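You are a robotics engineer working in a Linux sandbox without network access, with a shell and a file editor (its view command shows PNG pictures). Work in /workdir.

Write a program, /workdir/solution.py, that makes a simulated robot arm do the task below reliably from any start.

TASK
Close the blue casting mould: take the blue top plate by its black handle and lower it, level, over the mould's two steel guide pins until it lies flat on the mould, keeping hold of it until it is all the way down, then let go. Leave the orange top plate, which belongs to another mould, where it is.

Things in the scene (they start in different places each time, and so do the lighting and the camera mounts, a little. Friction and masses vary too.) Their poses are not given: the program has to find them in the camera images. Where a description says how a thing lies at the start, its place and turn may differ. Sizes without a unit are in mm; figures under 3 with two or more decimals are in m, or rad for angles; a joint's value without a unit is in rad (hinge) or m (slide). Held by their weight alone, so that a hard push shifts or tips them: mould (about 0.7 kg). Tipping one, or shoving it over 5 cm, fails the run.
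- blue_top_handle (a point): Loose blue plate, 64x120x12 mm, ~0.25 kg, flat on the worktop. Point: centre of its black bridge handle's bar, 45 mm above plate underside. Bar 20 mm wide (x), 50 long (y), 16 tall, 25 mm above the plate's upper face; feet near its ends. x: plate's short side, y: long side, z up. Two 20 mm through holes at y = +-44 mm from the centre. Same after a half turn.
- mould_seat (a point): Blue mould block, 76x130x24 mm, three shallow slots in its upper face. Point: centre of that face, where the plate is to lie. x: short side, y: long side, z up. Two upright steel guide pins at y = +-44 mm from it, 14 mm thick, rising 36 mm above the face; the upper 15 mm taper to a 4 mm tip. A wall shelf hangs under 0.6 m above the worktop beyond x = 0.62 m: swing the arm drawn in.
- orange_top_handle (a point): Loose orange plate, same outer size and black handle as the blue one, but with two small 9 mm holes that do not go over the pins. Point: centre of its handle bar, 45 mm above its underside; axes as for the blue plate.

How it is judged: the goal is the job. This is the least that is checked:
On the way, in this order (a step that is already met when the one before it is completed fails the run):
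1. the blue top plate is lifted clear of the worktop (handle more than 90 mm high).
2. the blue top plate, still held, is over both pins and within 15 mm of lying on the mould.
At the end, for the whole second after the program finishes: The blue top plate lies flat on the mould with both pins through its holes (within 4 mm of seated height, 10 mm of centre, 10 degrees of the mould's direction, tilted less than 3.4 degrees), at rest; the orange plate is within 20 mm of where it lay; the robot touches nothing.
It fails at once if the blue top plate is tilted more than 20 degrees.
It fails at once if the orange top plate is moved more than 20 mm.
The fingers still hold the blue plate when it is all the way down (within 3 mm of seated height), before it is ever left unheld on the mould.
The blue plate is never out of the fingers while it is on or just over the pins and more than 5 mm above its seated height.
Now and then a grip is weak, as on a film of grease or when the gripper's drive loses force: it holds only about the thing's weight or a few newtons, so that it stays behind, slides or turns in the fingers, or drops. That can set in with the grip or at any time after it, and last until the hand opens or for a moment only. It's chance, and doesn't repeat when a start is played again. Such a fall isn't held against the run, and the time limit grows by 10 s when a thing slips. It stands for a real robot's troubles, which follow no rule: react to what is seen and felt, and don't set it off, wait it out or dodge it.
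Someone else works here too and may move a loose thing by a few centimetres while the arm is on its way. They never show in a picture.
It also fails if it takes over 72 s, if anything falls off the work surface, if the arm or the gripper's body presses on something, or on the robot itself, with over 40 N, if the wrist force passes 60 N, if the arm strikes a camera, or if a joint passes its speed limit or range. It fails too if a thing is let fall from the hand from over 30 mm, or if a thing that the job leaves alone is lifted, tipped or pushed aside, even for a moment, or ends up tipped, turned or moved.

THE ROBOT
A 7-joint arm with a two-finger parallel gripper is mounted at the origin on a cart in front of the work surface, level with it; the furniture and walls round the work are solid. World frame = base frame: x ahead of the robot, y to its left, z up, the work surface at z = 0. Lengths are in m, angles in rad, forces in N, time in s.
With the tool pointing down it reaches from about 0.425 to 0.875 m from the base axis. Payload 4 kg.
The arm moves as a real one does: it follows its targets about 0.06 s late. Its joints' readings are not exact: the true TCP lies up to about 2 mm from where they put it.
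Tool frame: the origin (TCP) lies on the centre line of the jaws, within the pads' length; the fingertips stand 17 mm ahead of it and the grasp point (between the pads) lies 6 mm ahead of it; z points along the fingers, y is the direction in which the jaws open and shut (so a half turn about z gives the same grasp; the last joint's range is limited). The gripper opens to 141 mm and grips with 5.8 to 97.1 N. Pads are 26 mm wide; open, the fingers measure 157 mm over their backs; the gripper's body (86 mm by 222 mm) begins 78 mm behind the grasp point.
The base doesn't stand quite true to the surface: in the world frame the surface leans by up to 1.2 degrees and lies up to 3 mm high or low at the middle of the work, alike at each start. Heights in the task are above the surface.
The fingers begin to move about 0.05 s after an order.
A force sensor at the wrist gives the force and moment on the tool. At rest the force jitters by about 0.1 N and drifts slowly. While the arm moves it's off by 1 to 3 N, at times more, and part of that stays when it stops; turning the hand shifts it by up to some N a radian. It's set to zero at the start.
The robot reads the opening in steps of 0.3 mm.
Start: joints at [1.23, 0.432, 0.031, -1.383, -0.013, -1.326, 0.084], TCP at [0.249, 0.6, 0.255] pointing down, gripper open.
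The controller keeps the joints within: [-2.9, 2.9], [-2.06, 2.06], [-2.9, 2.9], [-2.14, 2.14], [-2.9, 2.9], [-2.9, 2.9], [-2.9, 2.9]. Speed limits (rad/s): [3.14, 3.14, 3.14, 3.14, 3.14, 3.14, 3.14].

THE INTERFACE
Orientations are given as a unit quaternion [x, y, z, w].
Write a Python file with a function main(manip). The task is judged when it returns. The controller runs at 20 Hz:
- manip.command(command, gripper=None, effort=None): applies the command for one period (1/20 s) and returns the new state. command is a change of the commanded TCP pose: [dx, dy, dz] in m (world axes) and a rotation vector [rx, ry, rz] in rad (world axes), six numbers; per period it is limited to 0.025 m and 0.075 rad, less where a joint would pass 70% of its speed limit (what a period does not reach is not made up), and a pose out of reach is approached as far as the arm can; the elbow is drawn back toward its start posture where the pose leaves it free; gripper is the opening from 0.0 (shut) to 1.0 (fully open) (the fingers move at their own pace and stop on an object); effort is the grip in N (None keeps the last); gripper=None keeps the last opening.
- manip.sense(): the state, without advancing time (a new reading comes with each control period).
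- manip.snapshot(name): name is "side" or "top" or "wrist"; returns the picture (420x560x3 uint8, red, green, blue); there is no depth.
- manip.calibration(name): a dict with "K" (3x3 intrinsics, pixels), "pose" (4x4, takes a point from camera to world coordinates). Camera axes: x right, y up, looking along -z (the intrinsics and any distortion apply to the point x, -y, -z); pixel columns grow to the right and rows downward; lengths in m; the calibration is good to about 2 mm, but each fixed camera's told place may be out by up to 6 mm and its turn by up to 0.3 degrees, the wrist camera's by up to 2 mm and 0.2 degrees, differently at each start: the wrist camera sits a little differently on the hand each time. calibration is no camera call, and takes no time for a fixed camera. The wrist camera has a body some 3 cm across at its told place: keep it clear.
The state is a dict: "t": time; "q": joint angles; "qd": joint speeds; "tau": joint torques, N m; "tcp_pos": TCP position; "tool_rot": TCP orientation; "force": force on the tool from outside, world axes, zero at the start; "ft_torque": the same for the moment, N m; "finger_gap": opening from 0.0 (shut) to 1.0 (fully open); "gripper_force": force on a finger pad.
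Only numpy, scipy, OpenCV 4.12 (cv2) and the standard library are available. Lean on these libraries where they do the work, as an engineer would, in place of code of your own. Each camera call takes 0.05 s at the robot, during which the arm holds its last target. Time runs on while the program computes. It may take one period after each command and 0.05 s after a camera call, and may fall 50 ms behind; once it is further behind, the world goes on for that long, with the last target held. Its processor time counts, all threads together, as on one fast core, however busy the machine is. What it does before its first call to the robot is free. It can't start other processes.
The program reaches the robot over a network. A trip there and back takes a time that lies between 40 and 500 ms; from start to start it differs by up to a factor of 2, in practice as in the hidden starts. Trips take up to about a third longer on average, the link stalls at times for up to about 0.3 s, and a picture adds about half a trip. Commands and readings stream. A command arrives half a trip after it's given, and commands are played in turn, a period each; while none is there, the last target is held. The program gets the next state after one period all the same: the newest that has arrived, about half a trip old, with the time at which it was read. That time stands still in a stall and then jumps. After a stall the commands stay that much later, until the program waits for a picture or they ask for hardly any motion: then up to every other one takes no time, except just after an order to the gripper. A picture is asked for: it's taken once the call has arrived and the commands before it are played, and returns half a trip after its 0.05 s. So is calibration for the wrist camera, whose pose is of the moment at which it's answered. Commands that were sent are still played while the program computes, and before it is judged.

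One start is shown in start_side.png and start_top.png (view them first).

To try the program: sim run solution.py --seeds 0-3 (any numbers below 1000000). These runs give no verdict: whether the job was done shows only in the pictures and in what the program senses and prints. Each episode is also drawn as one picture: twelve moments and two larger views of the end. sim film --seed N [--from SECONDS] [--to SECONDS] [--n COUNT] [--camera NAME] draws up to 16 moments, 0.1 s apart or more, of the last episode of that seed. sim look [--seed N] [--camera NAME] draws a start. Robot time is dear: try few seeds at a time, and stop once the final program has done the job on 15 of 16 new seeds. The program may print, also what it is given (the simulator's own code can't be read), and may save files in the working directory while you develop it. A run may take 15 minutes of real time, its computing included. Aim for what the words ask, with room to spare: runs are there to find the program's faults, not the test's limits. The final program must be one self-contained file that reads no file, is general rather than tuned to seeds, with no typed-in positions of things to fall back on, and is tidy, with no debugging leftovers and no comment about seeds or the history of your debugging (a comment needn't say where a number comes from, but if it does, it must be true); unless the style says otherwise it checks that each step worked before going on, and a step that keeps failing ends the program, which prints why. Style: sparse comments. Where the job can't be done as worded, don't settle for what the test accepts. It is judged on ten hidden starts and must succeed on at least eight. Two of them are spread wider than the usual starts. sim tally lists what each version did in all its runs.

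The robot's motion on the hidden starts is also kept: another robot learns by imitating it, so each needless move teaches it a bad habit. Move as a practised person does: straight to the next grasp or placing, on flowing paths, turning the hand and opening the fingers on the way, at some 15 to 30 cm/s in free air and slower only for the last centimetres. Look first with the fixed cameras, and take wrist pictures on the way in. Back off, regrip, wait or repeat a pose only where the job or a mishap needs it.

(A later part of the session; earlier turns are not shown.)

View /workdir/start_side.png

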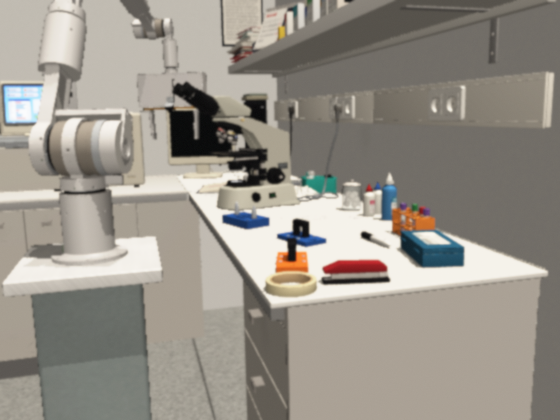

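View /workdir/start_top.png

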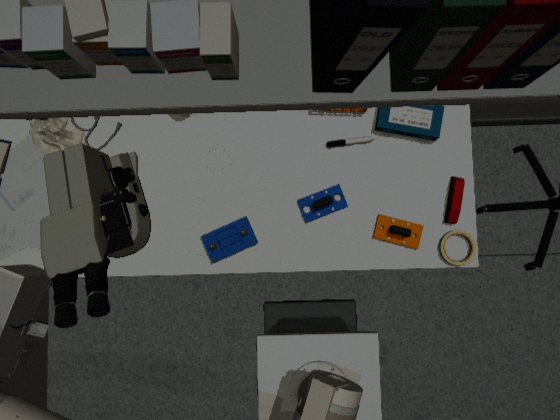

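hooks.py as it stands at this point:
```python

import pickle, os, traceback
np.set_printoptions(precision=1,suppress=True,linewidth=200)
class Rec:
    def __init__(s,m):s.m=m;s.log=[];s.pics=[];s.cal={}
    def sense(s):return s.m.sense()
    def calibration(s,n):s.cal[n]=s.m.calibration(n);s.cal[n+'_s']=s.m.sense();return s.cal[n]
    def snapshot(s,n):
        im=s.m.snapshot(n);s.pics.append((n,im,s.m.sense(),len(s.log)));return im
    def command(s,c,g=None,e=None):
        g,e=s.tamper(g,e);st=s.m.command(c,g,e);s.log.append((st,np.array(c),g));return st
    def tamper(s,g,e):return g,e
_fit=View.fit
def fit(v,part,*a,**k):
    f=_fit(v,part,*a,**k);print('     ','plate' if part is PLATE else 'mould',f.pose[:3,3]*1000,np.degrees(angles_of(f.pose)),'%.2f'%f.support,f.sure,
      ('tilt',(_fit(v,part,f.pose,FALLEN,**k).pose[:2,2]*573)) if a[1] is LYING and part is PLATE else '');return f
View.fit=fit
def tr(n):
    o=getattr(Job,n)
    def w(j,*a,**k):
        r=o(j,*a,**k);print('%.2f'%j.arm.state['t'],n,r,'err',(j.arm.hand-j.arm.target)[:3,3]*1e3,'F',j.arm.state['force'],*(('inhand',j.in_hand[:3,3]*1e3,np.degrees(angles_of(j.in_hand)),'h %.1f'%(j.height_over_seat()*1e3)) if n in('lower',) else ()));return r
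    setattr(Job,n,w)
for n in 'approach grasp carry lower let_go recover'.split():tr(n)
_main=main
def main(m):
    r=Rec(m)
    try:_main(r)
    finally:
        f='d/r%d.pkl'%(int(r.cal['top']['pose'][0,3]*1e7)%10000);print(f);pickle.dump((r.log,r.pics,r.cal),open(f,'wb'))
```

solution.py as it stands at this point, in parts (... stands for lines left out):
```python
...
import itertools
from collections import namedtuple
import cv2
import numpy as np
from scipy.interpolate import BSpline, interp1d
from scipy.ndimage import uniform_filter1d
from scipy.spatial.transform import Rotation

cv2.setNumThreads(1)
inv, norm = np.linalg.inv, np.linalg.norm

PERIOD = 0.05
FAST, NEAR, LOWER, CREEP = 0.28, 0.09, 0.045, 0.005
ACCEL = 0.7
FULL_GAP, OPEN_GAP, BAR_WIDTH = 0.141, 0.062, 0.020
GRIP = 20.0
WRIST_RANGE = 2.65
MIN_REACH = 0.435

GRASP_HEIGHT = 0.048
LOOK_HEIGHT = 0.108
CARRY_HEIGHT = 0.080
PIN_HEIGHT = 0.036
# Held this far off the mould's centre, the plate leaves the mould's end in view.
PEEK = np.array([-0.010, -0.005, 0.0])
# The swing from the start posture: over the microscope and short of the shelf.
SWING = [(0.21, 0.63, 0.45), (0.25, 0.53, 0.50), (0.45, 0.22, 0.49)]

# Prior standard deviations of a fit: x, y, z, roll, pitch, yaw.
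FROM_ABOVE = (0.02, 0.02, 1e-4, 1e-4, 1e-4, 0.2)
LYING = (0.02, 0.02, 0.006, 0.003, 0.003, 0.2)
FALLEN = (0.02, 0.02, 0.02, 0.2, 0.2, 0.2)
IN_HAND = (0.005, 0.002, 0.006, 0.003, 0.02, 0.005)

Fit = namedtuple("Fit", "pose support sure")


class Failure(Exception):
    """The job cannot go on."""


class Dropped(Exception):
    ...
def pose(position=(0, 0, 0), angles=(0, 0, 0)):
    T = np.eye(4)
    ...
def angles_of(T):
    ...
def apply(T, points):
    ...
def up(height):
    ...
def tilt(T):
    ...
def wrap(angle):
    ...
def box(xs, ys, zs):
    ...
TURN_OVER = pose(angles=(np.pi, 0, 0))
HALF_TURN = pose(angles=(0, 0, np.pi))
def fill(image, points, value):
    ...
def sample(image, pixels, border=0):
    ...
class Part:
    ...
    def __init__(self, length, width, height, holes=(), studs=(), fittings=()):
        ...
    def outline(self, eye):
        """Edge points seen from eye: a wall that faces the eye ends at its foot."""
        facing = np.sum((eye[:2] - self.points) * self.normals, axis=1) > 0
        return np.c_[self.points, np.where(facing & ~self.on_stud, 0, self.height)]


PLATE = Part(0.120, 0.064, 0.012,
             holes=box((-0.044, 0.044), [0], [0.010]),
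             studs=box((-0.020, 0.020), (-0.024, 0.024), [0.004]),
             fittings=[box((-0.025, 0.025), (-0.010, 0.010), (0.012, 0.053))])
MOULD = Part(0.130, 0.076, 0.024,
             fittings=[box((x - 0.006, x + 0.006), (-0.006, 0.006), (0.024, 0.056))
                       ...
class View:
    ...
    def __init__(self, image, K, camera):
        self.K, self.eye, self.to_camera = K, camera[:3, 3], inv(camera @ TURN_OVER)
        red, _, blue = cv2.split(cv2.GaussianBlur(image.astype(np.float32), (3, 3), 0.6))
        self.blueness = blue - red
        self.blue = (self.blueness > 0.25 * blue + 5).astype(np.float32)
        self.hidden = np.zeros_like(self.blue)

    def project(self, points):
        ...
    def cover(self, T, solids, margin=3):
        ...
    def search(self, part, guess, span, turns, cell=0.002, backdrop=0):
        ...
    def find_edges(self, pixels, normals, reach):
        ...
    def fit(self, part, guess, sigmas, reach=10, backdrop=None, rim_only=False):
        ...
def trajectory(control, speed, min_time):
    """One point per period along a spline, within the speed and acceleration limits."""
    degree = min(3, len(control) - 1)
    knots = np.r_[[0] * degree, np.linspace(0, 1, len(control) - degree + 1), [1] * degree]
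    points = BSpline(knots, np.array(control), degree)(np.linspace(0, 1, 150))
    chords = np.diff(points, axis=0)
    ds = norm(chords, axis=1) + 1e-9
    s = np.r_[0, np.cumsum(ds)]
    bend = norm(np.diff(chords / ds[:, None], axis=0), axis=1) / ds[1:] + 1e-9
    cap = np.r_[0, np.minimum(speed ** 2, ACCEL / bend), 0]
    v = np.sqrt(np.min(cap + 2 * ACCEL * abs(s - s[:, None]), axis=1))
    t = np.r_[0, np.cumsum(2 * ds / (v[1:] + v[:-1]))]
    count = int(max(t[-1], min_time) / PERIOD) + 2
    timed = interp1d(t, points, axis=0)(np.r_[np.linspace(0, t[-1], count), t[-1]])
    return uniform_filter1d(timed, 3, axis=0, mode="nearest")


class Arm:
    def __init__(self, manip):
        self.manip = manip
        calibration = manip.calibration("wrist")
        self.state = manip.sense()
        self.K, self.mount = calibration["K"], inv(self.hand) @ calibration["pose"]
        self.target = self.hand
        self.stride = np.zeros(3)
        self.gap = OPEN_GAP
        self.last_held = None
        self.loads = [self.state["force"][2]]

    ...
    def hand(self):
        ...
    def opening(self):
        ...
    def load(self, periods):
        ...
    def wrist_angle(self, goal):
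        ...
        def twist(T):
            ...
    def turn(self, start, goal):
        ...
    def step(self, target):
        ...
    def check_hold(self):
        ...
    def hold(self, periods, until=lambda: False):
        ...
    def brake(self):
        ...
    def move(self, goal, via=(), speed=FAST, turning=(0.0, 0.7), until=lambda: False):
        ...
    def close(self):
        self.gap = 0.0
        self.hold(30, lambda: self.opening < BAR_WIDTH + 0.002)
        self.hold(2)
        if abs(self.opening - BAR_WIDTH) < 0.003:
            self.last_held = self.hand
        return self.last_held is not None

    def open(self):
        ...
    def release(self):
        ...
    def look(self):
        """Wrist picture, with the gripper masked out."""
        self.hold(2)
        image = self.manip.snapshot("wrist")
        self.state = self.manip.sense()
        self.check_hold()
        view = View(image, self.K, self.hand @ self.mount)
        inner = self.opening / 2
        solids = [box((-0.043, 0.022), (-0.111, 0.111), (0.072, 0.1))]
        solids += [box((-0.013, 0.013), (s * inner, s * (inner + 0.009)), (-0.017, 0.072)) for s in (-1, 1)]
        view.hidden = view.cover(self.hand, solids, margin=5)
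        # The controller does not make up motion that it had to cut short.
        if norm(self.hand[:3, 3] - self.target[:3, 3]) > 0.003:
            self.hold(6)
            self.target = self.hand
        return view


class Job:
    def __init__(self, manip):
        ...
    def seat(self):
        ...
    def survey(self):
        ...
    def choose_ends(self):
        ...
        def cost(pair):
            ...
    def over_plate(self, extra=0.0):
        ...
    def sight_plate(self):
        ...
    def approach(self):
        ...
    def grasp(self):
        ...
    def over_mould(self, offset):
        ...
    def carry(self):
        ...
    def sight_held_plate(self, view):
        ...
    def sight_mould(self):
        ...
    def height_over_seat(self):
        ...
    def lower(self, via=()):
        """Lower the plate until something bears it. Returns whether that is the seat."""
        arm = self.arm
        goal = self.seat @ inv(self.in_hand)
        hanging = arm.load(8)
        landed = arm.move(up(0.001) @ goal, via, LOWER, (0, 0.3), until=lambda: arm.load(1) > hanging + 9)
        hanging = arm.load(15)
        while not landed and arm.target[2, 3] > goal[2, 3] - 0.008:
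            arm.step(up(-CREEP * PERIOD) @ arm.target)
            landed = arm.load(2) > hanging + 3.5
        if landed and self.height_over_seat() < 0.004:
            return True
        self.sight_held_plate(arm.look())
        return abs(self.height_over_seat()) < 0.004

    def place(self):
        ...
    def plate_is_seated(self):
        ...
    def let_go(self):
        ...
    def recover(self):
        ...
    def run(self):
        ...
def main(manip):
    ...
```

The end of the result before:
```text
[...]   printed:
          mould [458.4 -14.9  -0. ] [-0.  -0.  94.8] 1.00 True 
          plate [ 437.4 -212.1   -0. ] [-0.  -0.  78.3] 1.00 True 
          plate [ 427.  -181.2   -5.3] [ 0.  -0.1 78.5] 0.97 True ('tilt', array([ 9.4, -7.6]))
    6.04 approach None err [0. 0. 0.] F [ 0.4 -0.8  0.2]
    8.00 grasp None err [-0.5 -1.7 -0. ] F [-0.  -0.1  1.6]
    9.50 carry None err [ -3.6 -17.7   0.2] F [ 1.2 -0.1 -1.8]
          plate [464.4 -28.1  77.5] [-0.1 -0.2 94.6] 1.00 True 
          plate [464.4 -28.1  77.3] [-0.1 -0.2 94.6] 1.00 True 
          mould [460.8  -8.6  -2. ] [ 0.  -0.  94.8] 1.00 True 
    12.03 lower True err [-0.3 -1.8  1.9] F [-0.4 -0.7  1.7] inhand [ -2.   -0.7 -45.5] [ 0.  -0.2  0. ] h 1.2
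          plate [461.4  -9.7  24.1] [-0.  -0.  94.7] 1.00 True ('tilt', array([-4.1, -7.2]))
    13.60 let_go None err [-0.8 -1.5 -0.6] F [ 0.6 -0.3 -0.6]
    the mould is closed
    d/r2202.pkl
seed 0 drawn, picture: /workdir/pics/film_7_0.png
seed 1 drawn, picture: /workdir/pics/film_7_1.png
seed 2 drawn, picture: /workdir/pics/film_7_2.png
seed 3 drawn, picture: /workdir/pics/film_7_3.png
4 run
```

```bash
cd /workdir; cat > an2.py <<'E'
import numpy as np,pickle,sys
np.set_printoptions(precision=1,suppress=True,linewidth=200)
log,pics,cal=pickle.load(open(sys.argv[1],'rb'));t0,t1=map(float,sys.argv[2:4])
p=cal['wrist_s']['tcp_pos'].copy()
for i,(s,c,g) in enumerate(log):
    for n,im,ps,k in pics:
        if k==i and t0<ps['t']<t1:print('PIC %.2f'%ps['t'],ps['tcp_pos']*1e3,(ps['tcp_pos']-p)*1e3,ps['qd']*100)
    p+=c[:3]
    if t0<s['t']<t1:print('%.2f'%s['t'],p*1e3,(s['tcp_pos']-p)*1e3,s['force'],'%.1f %.1f'%(s['finger_gap']*141,s['gripper_force']),'%.2f'%g)
E
python3 an2.py d/r8257.pkl 4.6 11.6; python3 an2.py d/r9955.pkl 5 8
```

View /workdir/pics/film_7_2.png

```text
4.63 [437.8 -61.8 117.7] [ 6.5 26.  40.8] [ 1.  -0.2 -0.7] 62.0 0.0 0.44
4.68 [437.7 -64.2 114.5] [ 6.4 20.6 34. ] [-0.5 -2.3  0.2] 62.0 0.0 0.44
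4.73 [437.6 -66.7 111.2] [ 6.2 15.7 28.4] [ 0.8 -1.1 -0.3] 62.0 0.0 0.44
4.77 [437.6 -68.3 109.1] [ 6.  12.6 25.5] [-0.7 -1.7 -0.8] 62.0 0.0 0.44
4.81 [437.5 -69.2 108. ] [ 5.7  7.8 21.4] [-0.1 -2.6 -1.3] 62.0 0.0 0.44
4.88 [437.5 -69.2 108. ] [ 5.3  3.  14.7] [ 0.2 -0.3  0.3] 62.0 0.0 0.44
4.92 [437.5 -69.2 108. ] [ 5.3  1.5 11.4] [ 0.2 -0.3  0.4] 62.0 0.0 0.44
PIC 5.26 [441.4 -70.6 109. ] [ 3.9 -1.4  1. ] [ 5.2  0.5 -0.  -0.6  0.2  0.5  0. ]
5.31 [437.5 -69.2 108. ] [ 4.  -0.1  0.8] [ 0.4  1.1 -0.5] 62.0 0.0 0.44
5.36 [437.5 -69.2 108. ] [ 3.9 -0.5  0.6] [-0.  -1.   0.5] 62.0 0.0 0.44
5.39 [437.5 -69.2 108. ] [ 3.7 -0.8  0.5] [-0.1 -0.6 -0. ] 62.0 0.0 0.44
5.47 [437.5 -69.2 108. ] [ 3.6 -0.8  0.4] [ 0.  -0.5  0.1] 62.0 0.0 0.44
5.49 [437.5 -69.2 108. ] [ 3.6 -0.6  0.3] [ 0.1 -0.6  0.4] 62.0 0.0 0.44
5.56 [437.5 -69.2 108. ] [ 3.7 -0.2  0.2] [0.5 0.7 0.1] 62.0 0.0 0.44
5.61 [437.5 -69.1 107.7] [ 3.7 -0.5  0.5] [-0.  -0.1  0.3] 62.0 0.0 0.44
5.64 [437.2 -69.  106.6] [ 4.1 -0.7  1.6] [ 0.1 -0.4 -0. ] 62.0 0.0 0.44
5.71 [436.5 -68.7 104.1] [ 4.7 -0.6  4.1] [0.3 0.3 0.1] 62.0 0.0 0.44
5.76 [435.7 -68.4 100.5] [ 5.5 -1.2  7.7] [ 0.  -0.7  0. ] 62.0 0.0 0.44
5.81 [434.8 -68.   96.2] [ 6.3 -1.6 11.9] [ 0.3  0.2 -0.1] 62.0 0.0 0.44
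5.84 [434.2 -67.7  91.8] [ 7.  -1.9 16.2] [ 0.5 -0.5  0.5] 62.0 0.0 0.44
5.91 [433.8 -67.6  87.3] [ 7.1 -2.1 19.2] [ 0.5 -0.3  1. ] 62.0 0.0 0.44
5.96 [433.7 -67.5  82.8] [ 6.7 -2.3 21.2] [0.6 0.1 0.9] 62.0 0.0 0.44
6.00 [433.7 -67.5  78.4] [ 5.9 -2.6 22.7] [1.1 0.2 1.2] 62.0 0.0 0.44
6.06 [433.7 -67.5  73.9] [ 4.3 -3.  22.1] [ 0.4 -0.5  0.3] 62.0 0.0 0.44
6.11 [433.7 -67.5  69.4] [ 3.2 -2.8 22. ] [-0.3 -0.1  0.4] 62.0 0.0 0.44
6.16 [433.7 -67.6  64.9] [ 2.9 -2.7 21.9] [-0.5 -0.2  0.5] 62.0 0.0 0.44
6.20 [433.7 -67.6  60.4] [ 2.9 -2.7 22.6] [-0.1 -0.3  0.5] 62.0 0.0 0.44
6.26 [433.7 -67.6  55.9] [ 3.  -2.7 21.9] [-0.6 -0.7  0.4] 62.0 0.0 0.44
6.31 [433.7 -67.6  51.5] [ 3.1 -2.7 21.7] [-0.7 -0.8 -0. ] 62.0 0.0 0.44
6.36 [433.7 -67.6  47.8] [ 3.1 -2.7 21. ] [ 0.  -0.5  0.1] 62.0 0.0 0.44
6.40 [433.7 -67.6  45.2] [ 3.1 -2.7 19.8] [-0.2 -0.3 -0.3] 62.0 0.0 0.44
6.44 [433.7 -67.6  44.1] [ 3.2 -2.7 17.2] [-0.3 -0.1 -0.3] 62.0 0.0 0.44
6.51 [433.7 -67.6  43.8] [ 3.2 -2.7 11.6] [-1.1 -0.7 -0.2] 62.0 0.0 0.44
6.55 [433.7 -67.6  43.8] [ 3.1 -2.7  8. ] [-0.6 -0.9 -0.4] 62.0 0.0 0.00
6.61 [433.7 -67.6  43.8] [ 3.  -2.7  3.6] [-0.1 -0.2 -0.8] 62.0 0.0 0.00
6.67 [433.7 -67.6  43.8] [ 2.8 -2.6  0.9] [ 0.4 -0.5 -0.8] 62.0 0.0 0.00
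6.68 [433.7 -67.6  43.8] [ 2.8 -2.6  0.5] [ 0.6 -0.4 -0.4] 62.0 0.0 0.00
6.77 [433.7 -67.6  43.8] [ 3.1 -2.7 -0. ] [ 0.2 -0.4 -0. ] 61.5 0.0 0.00
6.80 [433.7 -67.6  43.8] [ 3.2 -2.7 -0. ] [ 0.2 -0.1  0.5] 59.0 0.0 0.00
6.86 [433.7 -67.6  43.8] [ 3.1 -2.7 -0. ] [-0.4 -0.2  0. ] 52.1 0.0 0.00
6.91 [433.7 -67.6  43.8] [ 3.2 -2.7 -0. ] [-0.1 -0.  -0. ] 45.4 0.0 0.00
6.96 [433.7 -67.6  43.8] [ 3.1 -2.7 -0. ] [-0.1 -0.2  0.1] 38.5 0.0 0.00
6.99 [433.7 -67.6  43.8] [ 3.2 -2.7 -0. ] [ 0.4 -0.1  0.2] 33.8 0.0 0.00
7.03 [433.7 -67.6  43.8] [ 3.1 -2.7 -0. ] [ 0.1 -0.5  0. ] 27.7 0.0 0.00
7.11 [433.7 -67.6  43.8] [ 3.1 -2.7 -0. ] [-0.4  0.1 -0.5] 19.9 20.0 0.00
7.15 [433.7 -67.6  43.8] [ 3.2 -2.7 -0.1] [ 0.   0.1 -0.7] 19.9 20.0 0.00
7.21 [433.7 -67.6  43.8] [ 3.2 -2.7 -0.1] [-0.1 -0.2 -0.5] 19.9 20.0 0.00
7.25 [433.7 -67.6  44.1] [ 3.2 -2.7 -0.4] [-0.1 -0.2 -0.3] 19.9 20.0 0.00
7.31 [433.7 -67.6  45.3] [ 3.2 -2.7 -1.5] [ 0.3 -0.1 -0.4] 19.9 20.0 0.00
7.36 [433.7 -67.6  47.8] [ 3.2 -2.7 -4. ] [ 0.2 -0.2 -0.4] 19.9 20.0 0.00
7.39 [433.7 -67.6  51.8] [ 3.2 -2.7 -8.1] [ 0.  -0.1 -0.1] 19.9 20.0 0.00
7.47 [433.7 -67.6  57.6] [  3.2  -2.7 -13.9] [ 0.1 -0.4 -0.2] 19.9 20.0 0.00
7.50 [433.7 -67.6  65.1] [  3.2  -2.7 -21.4] [ 0.1 -0.4 -0.2] 19.9 20.0 0.00
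7.56 [433.7 -67.6  74.3] [  3.2  -2.5 -30.5] [ 0.4 -0.3 -2.9] 19.9 20.0 0.00
7.61 [433.7 -67.6  84.4] [  2.8  -2.  -39.1] [ 0.6 -0.1 -3.4] 19.9 20.0 0.00
7.66 [433.8 -68.   94.3] [  1.2  -1.2 -45.4] [-0.4 -0.3 -3.6] 19.9 20.0 0.00
7.70 [434.1 -69.  102.9] [ -0.2   0.1 -49.1] [-0.3  0.1 -3.7] 19.9 20.0 0.00
7.75 [434.8 -70.8 109.6] [ -1.3   2.2 -48.4] [-1.3 -0.1 -2.6] 19.9 20.0 0.00
7.81 [435.8 -73.7 114.6] [ -1.7   5.1 -42.8] [ 0.7  0.5 -3. ] 19.9 20.0 0.00
7.86 [437.3 -77.9 118.2] [ -2.7   9.2 -36.3] [ 0.6  0.  -0.9] 19.9 20.0 0.00
7.91 [439.3 -83.6 120.7] [ -4.3  14.6 -28.8] [-0.4  1.5  0. ] 19.9 20.0 0.00
7.94 [442.  -91.1 122.4] [ -6.6  21.6 -24.4] [-0.5  0.7  0. ] 19.9 20.0 0.00
8.00 [ 445.2 -100.4  123.3] [ -8.9  29.1 -16.5] [-0.8  0.1 -0.6] 19.9 20.0 0.00
8.06 [ 449.1 -111.3  123.7] [-11.5  37.3 -10.6] [-0.4  1.3 -1.3] 19.9 20.0 0.00
8.12 [ 453.3 -123.4  123.8] [-13.7  44.5  -6.2] [-0.6  1.6 -1.8] 19.9 20.0 0.00
8.16 [ 457.8 -136.1  123.8] [-16.2  52.1  -3.1] [-2.   1.2 -0.4] 19.9 20.0 0.00
8.19 [ 462.3 -149.   123.8] [-18.6  59.7  -1.2] [-0.2  1.5 -0.3] 19.9 20.0 0.00
8.26 [ 466.9 -161.8  123.8] [-18.5  60.4   0.7] [ 1.1  0.5 -1.4] 19.9 20.0 0.00
8.31 [ 471.4 -174.7  123.8] [-19.2  62.4   1.2] [-0.3  0.1 -1.5] 19.9 16.4 0.00
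8.36 [ 475.8 -187.2  123.8] [-19.4  62.7   1.3] [-0.5 -1.7 -1.1] 19.9 16.0 0.00
8.41 [ 479.9 -198.7  123.8] [-19.1  61.4   1.2] [ 0.2 -0.7 -2.3] 19.9 20.0 0.00
8.46 [ 483.5 -209.   123.8] [-18.3  58.6   1.2] [-0.6 -0.  -1.2] 19.9 20.0 0.00
8.52 [ 486.5 -217.6  123.8] [-16.   52.    1.1] [-0.4  0.9 -1.8] 19.9 20.0 0.00
8.56 [ 489.  -224.6  123.8] [-14.8  48.3   1.1] [ 0.7 -1.3 -1.9] 19.9 20.0 0.00
8.60 [ 490.8 -229.7  123.8] [-12.9  42.7   1.1] [ 1.  -1.2 -2.3] 19.9 20.0 0.00
8.67 [ 492.  -233.1  123.8] [-8.2 29.9  1. ] [ 1.  -1.6 -2.9] 19.9 20.0 0.00
8.69 [ 492.8 -235.5  123.8] [-6.9 26.3  1. ] [ 0.6 -0.8 -1.9] 19.9 20.0 0.00
8.74 [ 493.4 -237.   123.8] [-4.3 16.6  1.2] [ 2.7 -0.8 -1. ] 19.9 20.0 0.00
8.81 [ 493.6 -237.8  123.8] [-3.   4.4  1.5] [ 0.4 -4.1 -2.3] 19.9 20.0 0.00
8.86 [ 493.6 -237.8  123.8] [-1.5 -1.1  1.6] [ 0.7 -1.4 -2.8] 19.9 20.0 0.00
8.90 [ 493.6 -237.8  123.8] [-0.5 -3.8  1.5] [ 0.8 -2.  -1.8] 19.9 20.0 0.00
PIC 9.23 [ 497.4 -240.3  122.9] [ 3.7 -2.5 -0.9] [ 3.7  0.1  0.3 -0.  -1.2  0.5  0.1]
9.36 [ 493.6 -237.5  123.6] [ 5.1  0.2 -0.7] [ 1.8  1.8 -1.9] 19.9 20.0 0.00
9.40 [ 493.6 -236.8  123. ] [ 4.9 -0.7  0. ] [ 0.8 -0.1 -1.9] 19.9 20.0 0.00
9.45 [ 493.5 -235.4  122. ] [ 4.6 -2.5  1.3] [ 0.7 -0.4 -1.6] 19.9 20.0 0.00
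9.45 [ 493.3 -233.7  120.7] [ 4.7 -4.2  2.7] [ 0.7 -0.4 -1.6] 19.9 20.0 0.00
9.56 [ 493.2 -232.1  119.2] [ 4.8 -5.9  4.7] [ 1.5  0.4 -1.8] 19.9 20.0 0.00
9.61 [ 493.1 -230.7  117.6] [ 4.8 -7.7  6.5] [ 1.2 -0.7 -0.9] 19.9 20.0 0.00
9.65 [ 493.  -229.4  115.9] [ 4.8 -9.1  7.9] [ 0.9 -1.1 -1.1] 19.9 20.0 0.00
9.69 [ 492.9 -228.4  113.9] [ 4.8 -9.7  9.1] [ 1.1 -0.5 -1.4] 19.9 20.0 0.00
9.74 [ 492.9 -227.8  111.9] [ 4.8 -9.3  9.9] [ 0.6 -0.6 -1.5] 19.9 20.0 0.00
9.81 [ 492.9 -227.6  109.7] [ 4.4 -7.3 10. ] [ 0.6 -0.6 -1.6] 19.9 20.0 0.00
9.86 [ 492.9 -227.6  107.5] [ 4.1 -5.3 10.5] [ 0.5  0.1 -1.7] 19.9 20.0 0.00
9.90 [ 492.9 -227.6  105.3] [ 3.7 -3.9 11.1] [ 0.4  0.4 -1.9] 19.9 20.0 0.00
9.96 [ 492.9 -227.6  103.2] [ 2.8 -2.6 11.1] [ 0.5 -0.1 -1.9] 19.9 20.0 0.00
10.00 [ 492.9 -227.6  101. ] [ 2.5 -2.  11.5] [ 0.5  0.5 -2.3] 19.9 20.0 0.00
10.06 [ 492.9 -227.6   98.8] [ 2.8 -2.  11.8] [ 1.2  0.7 -1.5] 19.9 20.0 0.00
10.11 [ 492.9 -227.6   96.6] [ 3.1 -2.2 12.4] [ 0.9 -0.3 -1.7] 19.9 20.0 0.00
10.16 [ 492.9 -227.6   94.4] [ 3.4 -2.4 13.1] [ 0.7  0.3 -1.8] 19.9 20.0 0.00
10.21 [ 492.9 -227.6   92.2] [ 3.6 -2.6 13.5] [ 0.5 -0.  -1.5] 19.9 20.0 0.00
10.26 [ 492.8 -227.6   90.1] [ 3.6 -2.6 13.3] [ 0.1 -0.  -1.8] 19.9 20.0 0.00
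10.30 [ 492.8 -227.6   87.9] [ 3.6 -2.6 13.5] [ 0.9 -0.5 -1.2] 19.9 20.0 0.00
10.36 [ 492.8 -227.6   85.7] [ 3.5 -2.6 12.7] [ 0.9 -0.7 -1.7] 19.9 20.0 0.00
10.41 [ 492.8 -227.6   83.5] [ 3.4 -2.6 12.3] [ 0.2  0.1 -1.4] 19.9 20.0 0.00
10.47 [ 492.8 -227.6   81.3] [ 3.4 -2.6 11.6] [ 1.3  0.2 -1.5] 19.9 20.0 0.00
10.48 [ 492.8 -227.6   79.1] [ 3.4 -2.6 13. ] [ 1.3 -0.3 -1.5] 19.9 20.0 0.00
10.56 [ 492.8 -227.6   77. ] [ 3.3 -2.5 11.6] [ 0.9 -0.2 -1.4] 19.9 20.0 0.00
10.60 [ 492.8 -227.6   74.8] [ 3.3 -2.5 11.8] [ 1.3 -0.4 -1.3] 19.9 20.0 0.00
10.65 [ 492.8 -227.6   72.7] [ 3.3 -2.5 11.6] [ 1.2 -0.5 -1.2] 19.9 20.0 0.00
10.71 [ 492.8 -227.6   71. ] [ 3.3 -2.5 10.7] [ 0.9 -0.6 -1.3] 19.9 20.0 0.00
10.75 [ 492.8 -227.6   70. ] [ 3.3 -2.5  9.8] [ 0.5 -0.6 -1.2] 19.9 20.0 0.00
10.81 [ 492.8 -227.6   69.7] [ 3.3 -2.5  7.5] [ 0.5 -0.8 -1.5] 19.9 20.0 0.00
10.85 [ 492.8 -227.6   69.5] [ 3.3 -2.5  5.9] [ 0.5 -0.6 -2. ] 19.9 20.0 0.00
10.90 [ 492.8 -227.6   69.2] [ 3.2 -2.5  4. ] [ 1.3 -0.4 -1.8] 19.9 20.0 0.00
10.95 [ 492.8 -227.6   69. ] [ 3.3 -2.5  2.8] [-0.3  1.4  9. ] 19.9 20.0 0.00
10.99 [ 492.8 -227.6   69. ] [ 3.4 -2.7  2.7] [-1.1  2.7 14.1] 19.9 20.0 0.44
11.07 [ 492.8 -227.6   69. ] [ 3.7 -3.   2.7] [-1.9  3.5 22.9] 19.9 20.0 0.44
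11.11 [ 492.8 -227.6   69. ] [ 3.9 -3.2  2.6] [-3.1  3.9 27.3] 19.9 20.0 0.44
11.16 [ 492.8 -227.6   69. ] [ 4.  -3.4  2.6] [-3.5  4.2 29.5] 19.9 20.0 0.44
11.20 [ 492.8 -227.6   69. ] [ 4.1 -3.4  2.6] [-3.3  4.4 30.7] 19.9 20.0 0.44
11.23 [ 492.8 -227.6   69. ] [ 4.8 -3.8  1.5] [0.8 0.4 1.5] 21.0 0.0 0.44
11.28 [ 492.8 -227.6   69. ] [ 5.  -3.6 -0.3] [ 0.9  0.1 -1.7] 25.8 0.0 0.44
11.36 [ 492.8 -227.6   69.3] [ 2.9 -2.4 -1.6] [ 0.6 -0.1 -1.7] 35.4 0.0 0.44
11.41 [ 492.8 -227.6   70.4] [ 2.6 -2.3 -2.9] [ 1.1 -0.7  0.6] 42.4 0.0 0.44
11.46 [ 492.8 -227.6   72.9] [ 2.8 -2.5 -5.9] [ 1.3 -0.6 -0.4] 49.3 0.0 0.44
11.51 [ 492.8 -227.6   77. ] [  2.9  -2.6 -10. ] [ 0.9 -0.2 -0.2] 56.5 0.0 0.44
11.53 [ 492.8 -227.6   82.9] [  2.9  -2.5 -15.7] [ 0.7 -0.4  0.3] 58.7 0.0 0.44
5.02 [517.8 -12.2 108. ] [-0.1 16.5 39.4] [ 0.1 -0.7 -1.4] 62.0 0.0 0.44
5.03 [517.8 -12.2 108. ] [ 0.5 14.4 36.3] [-0.1 -0.5 -1.8] 62.0 0.0 0.44
5.08 [517.8 -12.2 108. ] [ 2.1  8.4 28. ] [ 1.2 -0.6 -2.3] 62.0 0.0 0.44
PIC 5.67 [521.5 -12.2 108.6] [ 3.7 -0.   0.6] [-1.6 -0.2 -0.3 -0.5 -1.5  0.2  0.5]
5.72 [517.8 -12.2 108. ] [ 3.6 -0.5  0.6] [ 0.8 -0.7  0.3] 62.0 0.0 0.44
5.77 [517.8 -12.2 108. ] [ 3.6 -0.7  0.5] [ 0.8 -0.7  0.4] 62.0 0.0 0.44
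5.83 [517.8 -12.2 108. ] [ 3.4 -1.2  0.3] [ 0.8 -0.5  0.2] 62.0 0.0 0.44
5.88 [517.8 -12.2 108. ] [ 3.5 -1.5  0.2] [ 0.8 -0.5  0.2] 62.0 0.0 0.44
5.92 [517.8 -12.2 108. ] [ 3.5 -1.7  0.2] [ 0.2 -0.6  0.4] 62.0 0.0 0.44
5.98 [517.8 -12.2 108. ] [ 3.5 -2.   0.2] [ 0.6 -0.3  0.2] 62.0 0.0 0.44
6.03 [518.  -12.3 107.7] [ 3.3 -2.   0.4] [ 0.7 -0.2  0.4] 62.0 0.0 0.44
6.08 [518.5 -12.8 106.8] [ 2.7 -1.7  1.1] [ 0.7 -0.5  0.6] 62.0 0.0 0.44
6.08 [519.7 -13.8 104.8] [ 1.5 -0.8  3.1] [ 0.5 -0.7 -0. ] 62.0 0.0 0.44
6.13 [521.3 -15.2 101.8] [-0.4  0.5  5.8] [ 0.7 -0.3  0. ] 62.0 0.0 0.44
6.22 [523.2 -16.8  98.2] [-2.3  1.9  8.8] [ 0.8 -0.3  0.2] 62.0 0.0 0.44
6.27 [524.9 -18.3  94.3] [-4.1  3.3 12.4] [ 1.  -0.7  0.2] 62.0 0.0 0.44
6.31 [526.2 -19.4  90.2] [-5.5  4.4 16.3] [ 0.6 -0.2 -0.1] 62.0 0.0 0.44
6.36 [527.  -20.1  85.9] [-6.2  5.1 20.3] [ 0.5 -0.4 -0.2] 62.0 0.0 0.44
6.42 [527.2 -20.3  81.5] [-5.9  5.1 24.4] [ 0.6 -0.4 -0. ] 62.0 0.0 0.44
6.48 [527.3 -20.3  77. ] [-5.   4.2 28.3] [0.7 0.4 2.1] 62.0 0.0 0.44
6.53 [527.3 -20.3  72.5] [-4.   2.6 30.2] [ 1.8 -0.6  0.6] 62.0 0.0 0.44
6.57 [527.3 -20.3  68. ] [-3.2  1.4 32.3] [ 0.9 -0.2 -0.1] 62.0 0.0 0.44
6.63 [527.3 -20.3  63.6] [-0.9 -1.1 31.5] [ 0.1 -1.1 -0.2] 62.0 0.0 0.44
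6.68 [527.3 -20.3  59.1] [ 0.9 -2.5 32.1] [ 0.5 -0.4 -1.6] 62.0 0.0 0.44
6.72 [527.3 -20.3  54.6] [ 2.5 -3.3 33.8] [1.  0.1 0.4] 62.0 0.0 0.44
6.78 [527.3 -20.3  50.2] [ 5.1 -3.8 33.4] [ 1.3 -0.6 -0.1] 62.0 0.0 0.44
6.83 [527.3 -20.4  46.5] [ 5.9 -3.7 32.7] [ 2.  -0.6  0.6] 62.0 0.0 0.44
6.88 [527.3 -20.4  43.9] [ 5.2 -3.3 30.4] [ 1.2 -0.8  0.8] 62.0 0.0 0.44
6.93 [527.3 -20.4  42.8] [ 4.7 -2.6 26.8] [ 0.9 -0.6  0.9] 62.0 0.0 0.44
6.98 [527.3 -20.4  42.5] [ 4.3 -2.1 22.5] [ 1.1 -0.4  0.5] 62.0 0.0 0.44
7.03 [527.3 -20.4  42.5] [ 4.1 -2.2 17.8] [0.7 0.1 0.1] 62.0 0.0 0.00
7.08 [527.3 -20.4  42.5] [ 4.  -2.3 14. ] [ 1.1 -0.2 -0. ] 62.0 0.0 0.00
7.12 [527.3 -20.4  42.5] [ 3.8 -2.3  9.5] [ 1.7 -0.3  0.1] 62.0 0.0 0.00
7.15 [527.3 -20.4  42.5] [ 3.7 -2.3  7.4] [ 1.4 -0.3  0.4] 62.0 0.0 0.00
7.19 [527.3 -20.4  42.5] [ 3.5 -2.3  4.2] [ 1.3 -0.4 -0.6] 62.0 0.0 0.00
7.28 [527.3 -20.4  42.5] [ 3.  -2.4  0.9] [ 0.7 -0.8  0.5] 62.0 0.0 0.00
7.31 [527.3 -20.4  42.5] [ 3.  -2.4  0.5] [ 0.6 -0.3  0.5] 62.0 0.0 0.00
7.36 [527.3 -20.4  42.5] [ 3.  -2.3  0. ] [ 0.5 -0.2 -0.1] 62.0 0.0 0.00
7.42 [527.3 -20.4  42.5] [ 3.2 -2.1 -0.1] [ 0.6 -0.5  0. ] 58.2 0.0 0.00
7.48 [527.3 -20.4  42.5] [ 3.2 -2.  -0.3] [ 0.7 -0.2  0.1] 51.0 0.0 0.00
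7.53 [527.3 -20.4  42.5] [ 3.2 -2.1 -0.4] [ 0.9 -0.5  0.3] 44.3 0.0 0.00
7.58 [527.3 -20.4  42.5] [ 3.1 -2.2 -0.5] [ 0.9 -0.3  0.2] 37.4 0.0 0.00
7.62 [527.3 -20.4  42.5] [ 3.1 -2.3 -0.6] [ 0.5 -0.3 -0. ] 31.3 0.0 0.00
7.67 [527.3 -20.4  42.5] [ 3.  -2.4 -0.7] [ 0.8 -0.6  0.2] 24.4 0.0 0.00
7.69 [527.3 -20.4  42.5] [ 3.  -2.4 -0.8] [ 0.4 -0.4  0.3] 21.9 0.0 0.00
7.74 [527.3 -20.4  42.5] [ 2.8 -2.4 -0.8] [ 0.5 -0.   2.3] 19.9 20.0 0.00
7.83 [527.3 -20.4  42.5] [ 2.8 -2.4 -0.8] [0.5 0.3 3.9] 19.9 20.0 0.00
7.87 [527.3 -20.4  42.9] [ 2.8 -2.4 -1.2] [0.4 0.4 4.3] 19.9 20.0 0.00
7.93 [527.3 -20.4  44. ] [ 2.8 -2.4 -2.4] [ 0.5 -0.   3.3] 19.9 20.0 0.00
7.98 [527.3 -20.4  46.7] [ 2.8 -2.4 -5. ] [0.9 0.2 2. ] 19.9 20.0 0.00
7.98 [527.3 -20.4  50.9] [ 2.8 -2.4 -9.3] [0.9 0.2 2. ] 19.9 20.0 0.00
```

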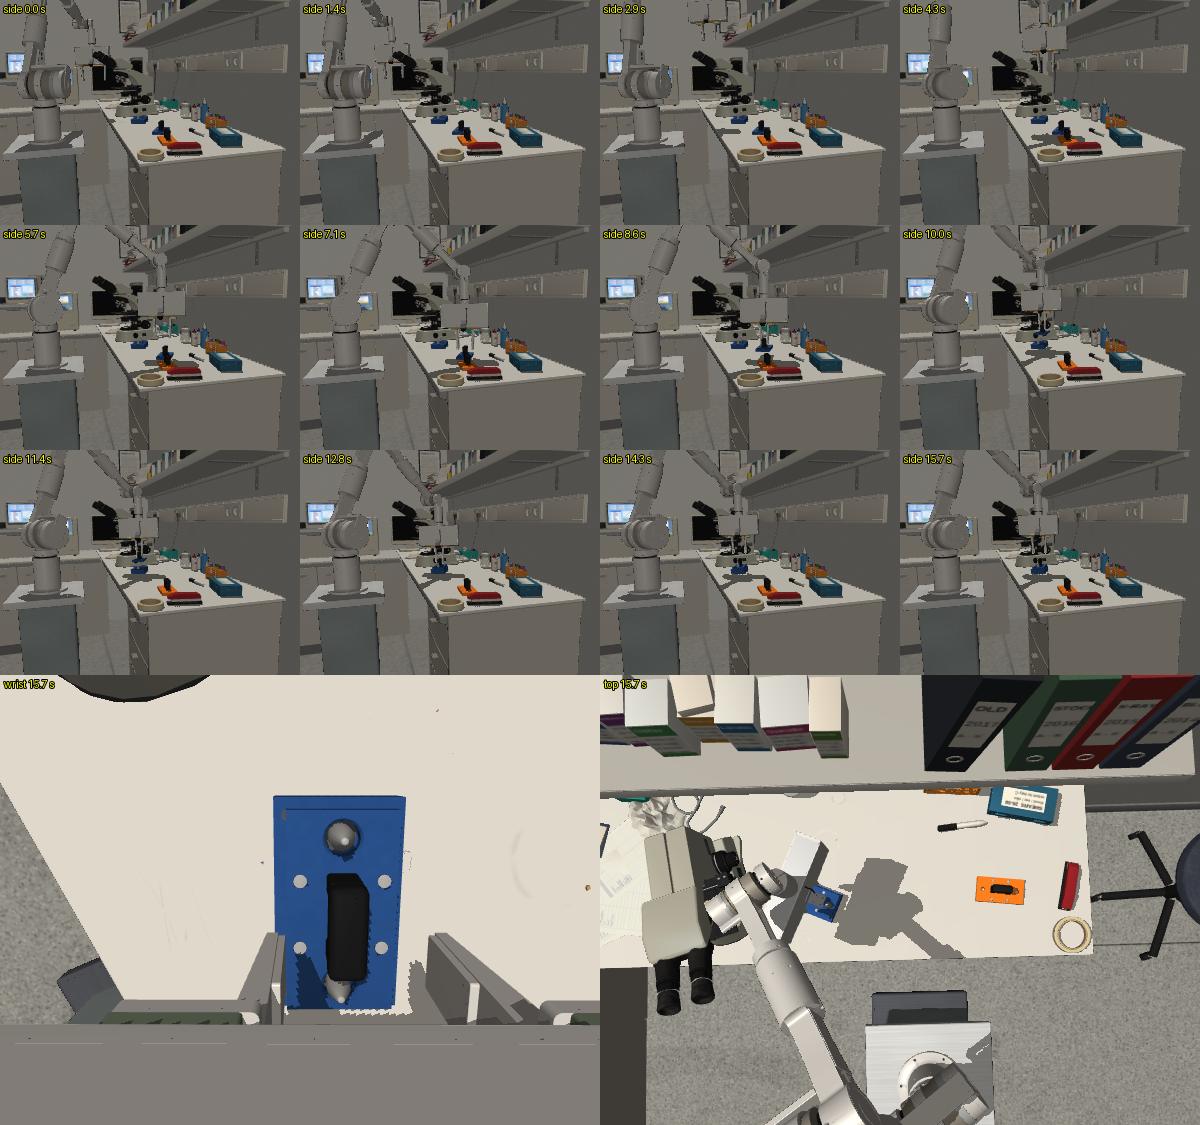

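```bash
cd /workdir; cat > cal.py <<'E'
import solution as S
from solution import *
import pickle,sys
np.set_printoptions(precision=1,suppress=True,linewidth=200)
oi=View.__init__
for gam in(1,2.2):
  def init(v,im,K,c):
    oi(v,im,K,c);l=cv2.GaussianBlur((im.astype('f4')/255)**gam*255,(3,3),.6);v.blueness=l[...,2]-l[...,0]
  View.__init__=init
  print('gamma',gam)
  for f in sys.argv[1:]:
    log,pics,cal=pickle.load(open(f,'rb'))
    class M:
        i=0
        def calibration(s,n):return cal[n]
        def sense(s):return pics[s.i][2]
        def snapshot(s,n):return pics[s.i][1]
        def command(s,*a):return s.sense()
    m=M();j=Job(m);j.survey();j.choose_ends();m.i=1;j.sight_plate();v=j.arm.look()
    rim=v.fit(PLATE,j.plate,LYING,rim_only=True).pose[2,3];st=v.fit(PLATE,j.plate,LYING,backdrop=v.blue*0+1).pose[2,3];tl=v.fit(PLATE,j.plate,FALLEN).pose[:2,2]*1e3
    zg=[s['tcp_pos'][2] for s,c,g in log if s['gripper_force']>10][0];zc=[s['tcp_pos'][2] for s,c,g in log if s['gripper_force']>10][-1]
    m.i=2;j.mould[2,3]=j.plate[2,3];j.sight_mould()
    print('plate',j.plate[:3,3]*1e3,'rim %.1f stud %.1f'%(rim*1e3,st*1e3),'tilt',tl,'inhand err %.1f'%((j.in_hand[2,3]-j.plate[2,3]+zg)*1e3),'mould',j.mould[:3,3]*1e3,'h at contact %.1f'%((zc+j.in_hand[2,3]-j.seat[2,3])*1e3),'dz %.1f'%((zc-zg)*1e3-24))
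E
python3 cal.py d/r8257.pkl d/r5792.pkl d/r9955.pkl d/r2202.pkl
```

```text
gamma 1
plate [437.6 -67.7  -4. ] rim -5.3 stud -1.4 tilt [14.   7.7] inhand err -3.6 mould [ 498.4 -227.3   -6.4] h at contact 2.6 dz 3.9
plate [ 417.  -188.7   -5.6] rim -6.7 stud -3.4 tilt [24.5  0.5] inhand err 2.4 mould [452.5 112.5  -1.1] h at contact 1.2 dz 3.3
plate [531.  -22.4  -5.4] rim -7.2 stud -1.3 tilt [-5.1 11.9] inhand err 2.9 mould [474.8 280.   -1.3] h at contact 2.5 dz 3.8
plate [ 427.2 -181.3   -5.3] rim -5.9 stud -1.9 tilt [ 16.3 -13.2] inhand err 2.5 mould [461.   -8.6  -2. ] h at contact 1.0 dz 1.8
gamma 2.2
plate [437.6 -67.4  -2.6] rim -2.5 stud -1.5 tilt [ -8.4 -11.6] inhand err -4.8 mould [ 498.3 -227.    -4.5] h at contact 1.0 dz 3.9
plate [ 417.  -188.3   -4.4] rim -4.7 stud -3.8 tilt [11.  -6.9] inhand err 1.3 mould [452.4 112.6   0.3] h at contact -0.1 dz 3.3
plate [530.9 -21.9  -3.4] rim -3.7 stud -2.5 tilt [-6.4 -5.7] inhand err 1.4 mould [474.8 280.3   1.6] h at contact 0.2 dz 3.8
plate [ 427.2 -181.    -3.6] rim -3.9 stud -2.6 tilt [  5.1 -17.5] inhand err 1.4 mould [460.8  -8.4   0.4] h at contact -0.8 dz 1.8
```

```bash
cd /workdir; python3 - <<'E'
s=open('solution.py').read()
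def rep(a,b):
    global s
    assert s.count(a)==1,a
    s=s.replace(a,b)
rep('''        red, _, blue = cv2.split(cv2.GaussianBlur(image.astype(np.float32), (3, 3), 0.6))
        self.blueness = blue - red
        self.blue = (self.blueness > 0.25 * blue + 5).astype(np.float32)
''','''        red, _, blue = cv2.split(cv2.GaussianBlur(image.astype(np.float32), (3, 3), 0.6))
        self.blue = (blue - red > 0.25 * blue + 5).astype(np.float32)
        red, _, blue = cv2.split(cv2.GaussianBlur(cv2.LUT(image, LINEAR_LIGHT), (3, 3), 0.6))
        self.blueness = blue - red
''')
rep('''Fit = namedtuple''','''LINEAR_LIGHT = 255 * np.linspace(0, 1, 256, dtype=np.float32) ** 2.2

Fit = namedtuple''')
rep('''np.where(facing & ~self.on_stud, 0, self.height)]''','''np.where(self.on_stud, self.height + 0.001, self.height * ~facing)]''')
rep('''    count = int(max(t[-1], min_time) / PERIOD) + 2
    timed = interp1d(t, points, axis=0)(np.r_[np.linspace(0, t[-1], count), t[-1]])
    return uniform_filter1d(timed, 3, axis=0, mode="nearest")
''','''    times = np.linspace(0, t[-1], int(max(t[-1], min_time) / PERIOD) + 2)
    timed = interp1d(t, points, axis=0)(np.pad(times, (2, 3), mode="edge"))
    # Averaging over the period of the arm's sway lets it stop without ringing.
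    return uniform_filter1d(timed, 7, axis=0, mode="nearest")
''')
rep('ACCEL = 0.7','ACCEL = 0.9')
rep('''# The swing from the start posture: over the microscope and short of the shelf.
''','''# The commanded start, and the swing from it: over the microscope, short of the shelf.
HOME = (0.249, 0.6, 0.255)
''')
rep('''        self.target = self.hand
        self.stride''','''        self.target = pose(HOME, angles_of(self.hand))
        self.stride''')
rep('''self.target[:3, 3]) > 0.003:''','''self.target[:3, 3]) > 0.004:''')
rep('''        self.hold(2)
        image''','''        self.hold(1)
        image''')
rep('up(0.001) @ goal','up(0.0015) @ goal')
open('solution.py','w').write(s)
h=open('hooks.py').read()
h=h.replace(""",
      ('tilt',(_fit(v,part,f.pose,FALLEN,**k).pose[:2,2]*573)) if a[1] is LYING and part is PLATE else '')""",")")
h=h.replace("print(f);","print(f,'weak',[('%.2f'%s['t'],round(s['gripper_force'],1)) for s,c,g in r.log if g==0 and abs(s['finger_gap']*141-19.9)<.5 and s['gripper_force']<17][:12]);")
open('hooks.py','w').write(h)
E
cat solution.py hooks.py > dev.py; sim run dev.py --seeds 4-9
```

```text
seed 4: ran (15.45 s, 0.25 s of it while the program computed)
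  peaks (forces smoothed over 0.04 s; joint_speed as a share of its limit): {'wrist_N': 11.38, 'joint_speed': 0.22}
  printed:
          mould [435.4 326.2  -0. ] [-0.   0.  65.6] 1.00 True
          plate [519.7  61.6  -0. ] [-0.   0.  67.5] 1.00 True
          plate [525.8  64.3  -4. ] [-0.   0.  68.2] 0.96 True
    5.49 approach None err [0.4 3.8 1. ] F [1.  0.5 0.2]
    7.39 grasp None err [ 0.4  0.3 -0.2] F [ 1.  -0.2  2.9]
    9.33 carry None err [  6.  -19.2   2.7] F [ 0.9  1.  -2.5]
          plate [441.7 313.8  78. ] [-0.1  0.3 65.3] 0.98 True
          plate [441.7 313.8  77.8] [-0.1  0.2 65.3] 0.98 True
          mould [439.3 322.9   0.3] [-0.  -0.  66.1] 0.99 True
    12.22 lower True err [0.6 0.4 2.7] F [0.8 0.1 1.5] inhand [ -3.5  -0.7 -46.7] [-0.   0.1  0.1] h 0.4
          plate [439.6 323.4  24.2] [ 0.  -0.  66.2] 1.00 True
    13.97 let_go None err [0.1 0.1 0.1] F [ 0.8  0.1 -0. ]
    the mould is closed
    d/r7522.pkl weak []
seed 5: ran (15.98 s, 0.24 s of it while the program computed)
  peaks (forces smoothed over 0.04 s; joint_speed as a share of its limit): {'wrist_N': 11.68, 'joint_speed': 0.36}
  printed:
          mould [ 519.8 -101.8   -0. ] [-0.   0.  77.5] 1.00 True
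          plate [412.2 209.5  -0. ] [-0.   0.  50.7] 1.00 True
          plate [413.6 210.2  -1.7] [ 0.   0.  50.9] 0.99 True
    5.35 approach None err [0.9 0.2 1.2] F [ 1.  -0.2  0. ]
    7.26 grasp None err [0.3 0.3 0.5] F [ 0.6 -0.2  0.8]
    9.45 carry None err [-9.1 19.   2.2] F [ 0.7 -0.6 -3.8]
          plate [ 525.2 -111.    79.9] [-0.1 -0.3 77.4] 0.94 True
          plate [ 525.3 -111.    79.7] [-0.1 -0.4 77.4] 0.94 True
          mould [523.7 -96.1  -3.8] [-0.  -0.  78.1] 1.00 True
    12.68 lower True err [ 0.2 -0.9  2.7] F [-0.9 -3.1  1.1] inhand [ -0.1  -1.1 -47. ] [ 0.  -0.4  0. ] h 0.2
          plate [524.9 -96.2  19.9] [-0.  -0.  77.8] 1.00 True
    14.50 let_go None err [0.2 0.6 0.2] F [ 0.6 -0.4 -0.2]
    the mould is closed
    d/r3217.pkl weak []
seed 6: ran (16.04 s, 0.26 s of it while the program computed)
  peaks (forces smoothed over 0.04 s; joint_speed as a share of its limit): {'wrist_N': 18.5, 'joint_speed': 0.23}
  printed:
          mould [ 486.2 -183.4   -0. ] [-0.   0.  82.9] 1.00 True
          plate [403.4 282.4   0. ] [ 0.   0.  90.6] 1.00 True
          plate [403.3 283.9   1.8] [-0.   0.  90.2] 0.95 True
    4.97 approach None err [1.3 0.3 1.5] F [ 0.2 -0.3  0.1]
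    6.79 grasp None err [0.2 0.1 0.4] F [ 0.6 -0.1  1.3]
    9.50 carry None err [-6.4 15.1  2.3] F [-0.6 -4.9 -3.4]
          plate [ 491.6 -192.2   83.4] [-0.1 -0.1 82.7] 1.00 True
          plate [ 491.6 -192.2   83.3] [-0.1 -0.1 82.7] 1.00 True
          mould [ 487.4 -177.3   -2.7] [-0.  -0.  83.1] 1.00 True
    12.77 lower True err [0.7 0.  2.9] F [-0.7  0.2  3.3] inhand [ -0.3  -1.3 -47.1] [-0.  -0.2 -0. ] h 0.1
          plate [ 489.1 -177.4   21.7] [-0.   0.  83.1] 1.00 True
    14.59 let_go None err [0.1 0.7 0.2] F [0.7 0.  0.2]
    the mould is closed
    d/r1057.pkl weak []
seed 7: ran (15.99 s, 0.31 s of it while the program computed)
  peaks (forces smoothed over 0.04 s; joint_speed as a share of its limit): {'wrist_N': 18.48, 'joint_speed': 0.22}
  printed:
          mould [ 501.  -226.8   -0. ] [-0.   0.  74.2] 1.00 True
          plate [574.4 -53.   -0. ] [-0.  -0.  89.4] 1.00 True
          plate [573.1 -51.8  -2.8] [-0.   0.  89.6] 1.00 True
    5.57 approach None err [0.8 1.3 1. ] F [ 0.5 -0.1 -0.2]
    7.48 grasp None err [-0.4  0.2 -0.9] F [0.4 0.1 2.4]
    9.19 carry None err [1.5 8.8 2.9] F [ 0.5 -1.3 -2.7]
          plate [ 502.6 -236.3   79.4] [-0.1 -0.4 74. ] 1.00 True
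          plate [ 502.6 -236.3   79.3] [-0.1 -0.4 74. ] 1.00 True
          mould [ 501.1 -223.1   -3.7] [-0.  -0.  74.7] 1.00 True
    12.48 lower True err [ 0.2 -0.5  3.4] F [-0.5 -0.4  1.6] inhand [ -1.2  -0.5 -46.5] [-0.  -0.5 -0.1] h -0.1
          plate [ 502.1 -223.9   19.7] [-0.  -0.  74.4] 1.00 True
    14.53 let_go None err [0.1 0.5 0.2] F [ 0.5 -0.2 -0.5]
    the mould is closed
    d/r8831.pkl weak []
seed 8: ran (16.65 s, 0.24 s of it while the program computed)
  peaks (forces smoothed over 0.04 s; joint_speed as a share of its limit): {'wrist_N': 8.92, 'joint_speed': 0.26}; upsets: ['blue_top was moved 16 mm at 5.0 s']
  printed:
          mould [492.9 343.7  -0. ] [ -0.   -0.  106.3] 1.00 True
          plate [ 378.7 -197.4    0. ] [ 0.  -0.  85.3] 1.00 True
          plate [ 391.1 -180.6   -4.9] [-0.  -0.1 85.4] 0.98 True
    5.86 approach None err [0.7 0.5 1.2] F [ 1.2 -0.5  0.1]
    7.78 grasp None err [0.4 0.2 0.4] F [ 1.2 -0.3  0.3]
    10.68 carry None err [ -2.2 -12.9   0.2] F [ 1.5  1.5 -1.6]
          plate [501.3 334.9  76.4] [ -0.1   0.  106. ] 1.00 True
          plate [501.3 334.9  76.3] [ -0.1  -0.  106. ] 1.00 True
          mould [492.2 343.9   3. ] [ -0.   -0.  106.5] 1.00 True
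    13.61 lower True err [0.8 0.2 2.5] F [ 1.2 -0.8  2.6] inhand [ -1.7  -0.3 -47. ] [-0.  -0.1 -0.1] h 0.0
          plate [493.  344.7  26.8] [ -0.   -0.  106.4] 1.00 True
    15.20 let_go None err [0.3 0.2 0.3] F [ 1.3 -0.3  0. ]
    the mould is closed
    d/r1529.pkl weak []
seed 9: ran (15.74 s, 0.28 s of it while the program computed)
  peaks (forces smoothed over 0.04 s; joint_speed as a share of its limit): {'wrist_N': 16.87, 'joint_speed': 0.28}; upsets: ['blue_top was moved 22 mm at 4.4 s']
  printed:
          mould [ 469.3 -150.5   -0. ] [  0.    0.  105.7] 1.00 True
          plate [490.   89.3   0. ] [  0.    0.  111.6] 1.00 True
          plate [464.4  80.9  -1.8] [  0.   0. 112.] 0.97 True
    5.19 approach None err [0.5 2.5 1.3] F [ 0.4 -0.3 -0.1]
    7.28 grasp None err [0.1 0.1 0.4] F [ 0.5 -0.4  0.5]
    9.13 carry None err [-2.4 14.7  1.7] F [-0.6 -3.6 -3.7]
          plate [ 480.2 -159.6   79.3] [ -0.1  -0.2 105.4] 1.00 True
          plate [ 480.2 -159.6   79.1] [ -0.1  -0.3 105.4] 1.00 True
          mould [ 465.8 -147.3   -3.4] [ -0.   -0.1 106.2] 1.00 True
    12.38 lower True err [ 0.2 -0.7  2.7] F [-0.2 -2.   1.1] inhand [ -3.3  -2.1 -47.5] [-0.  -0.3 -0.2] h -0.1
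          plate [ 466.8 -147.    20.8] [ -0.   -0.  105.9] 1.00 True
    14.28 let_go None err [-0.2  0.   0.2] F [ 0.5 -0.1 -0.1]
    the mould is closed
    d/r9092.pkl weak []
seed 4 drawn, picture: /workdir/pics/film_13_4.png
seed 5 drawn, picture: /workdir/pics/film_13_5.png
seed 6 drawn, picture: /workdir/pics/film_13_6.png
seed 7 drawn, picture: /workdir/pics/film_13_7.png
seed 8 drawn, picture: /workdir/pics/film_13_8.png
seed 9 drawn, picture: /workdir/pics/film_13_9.png
6 run
```

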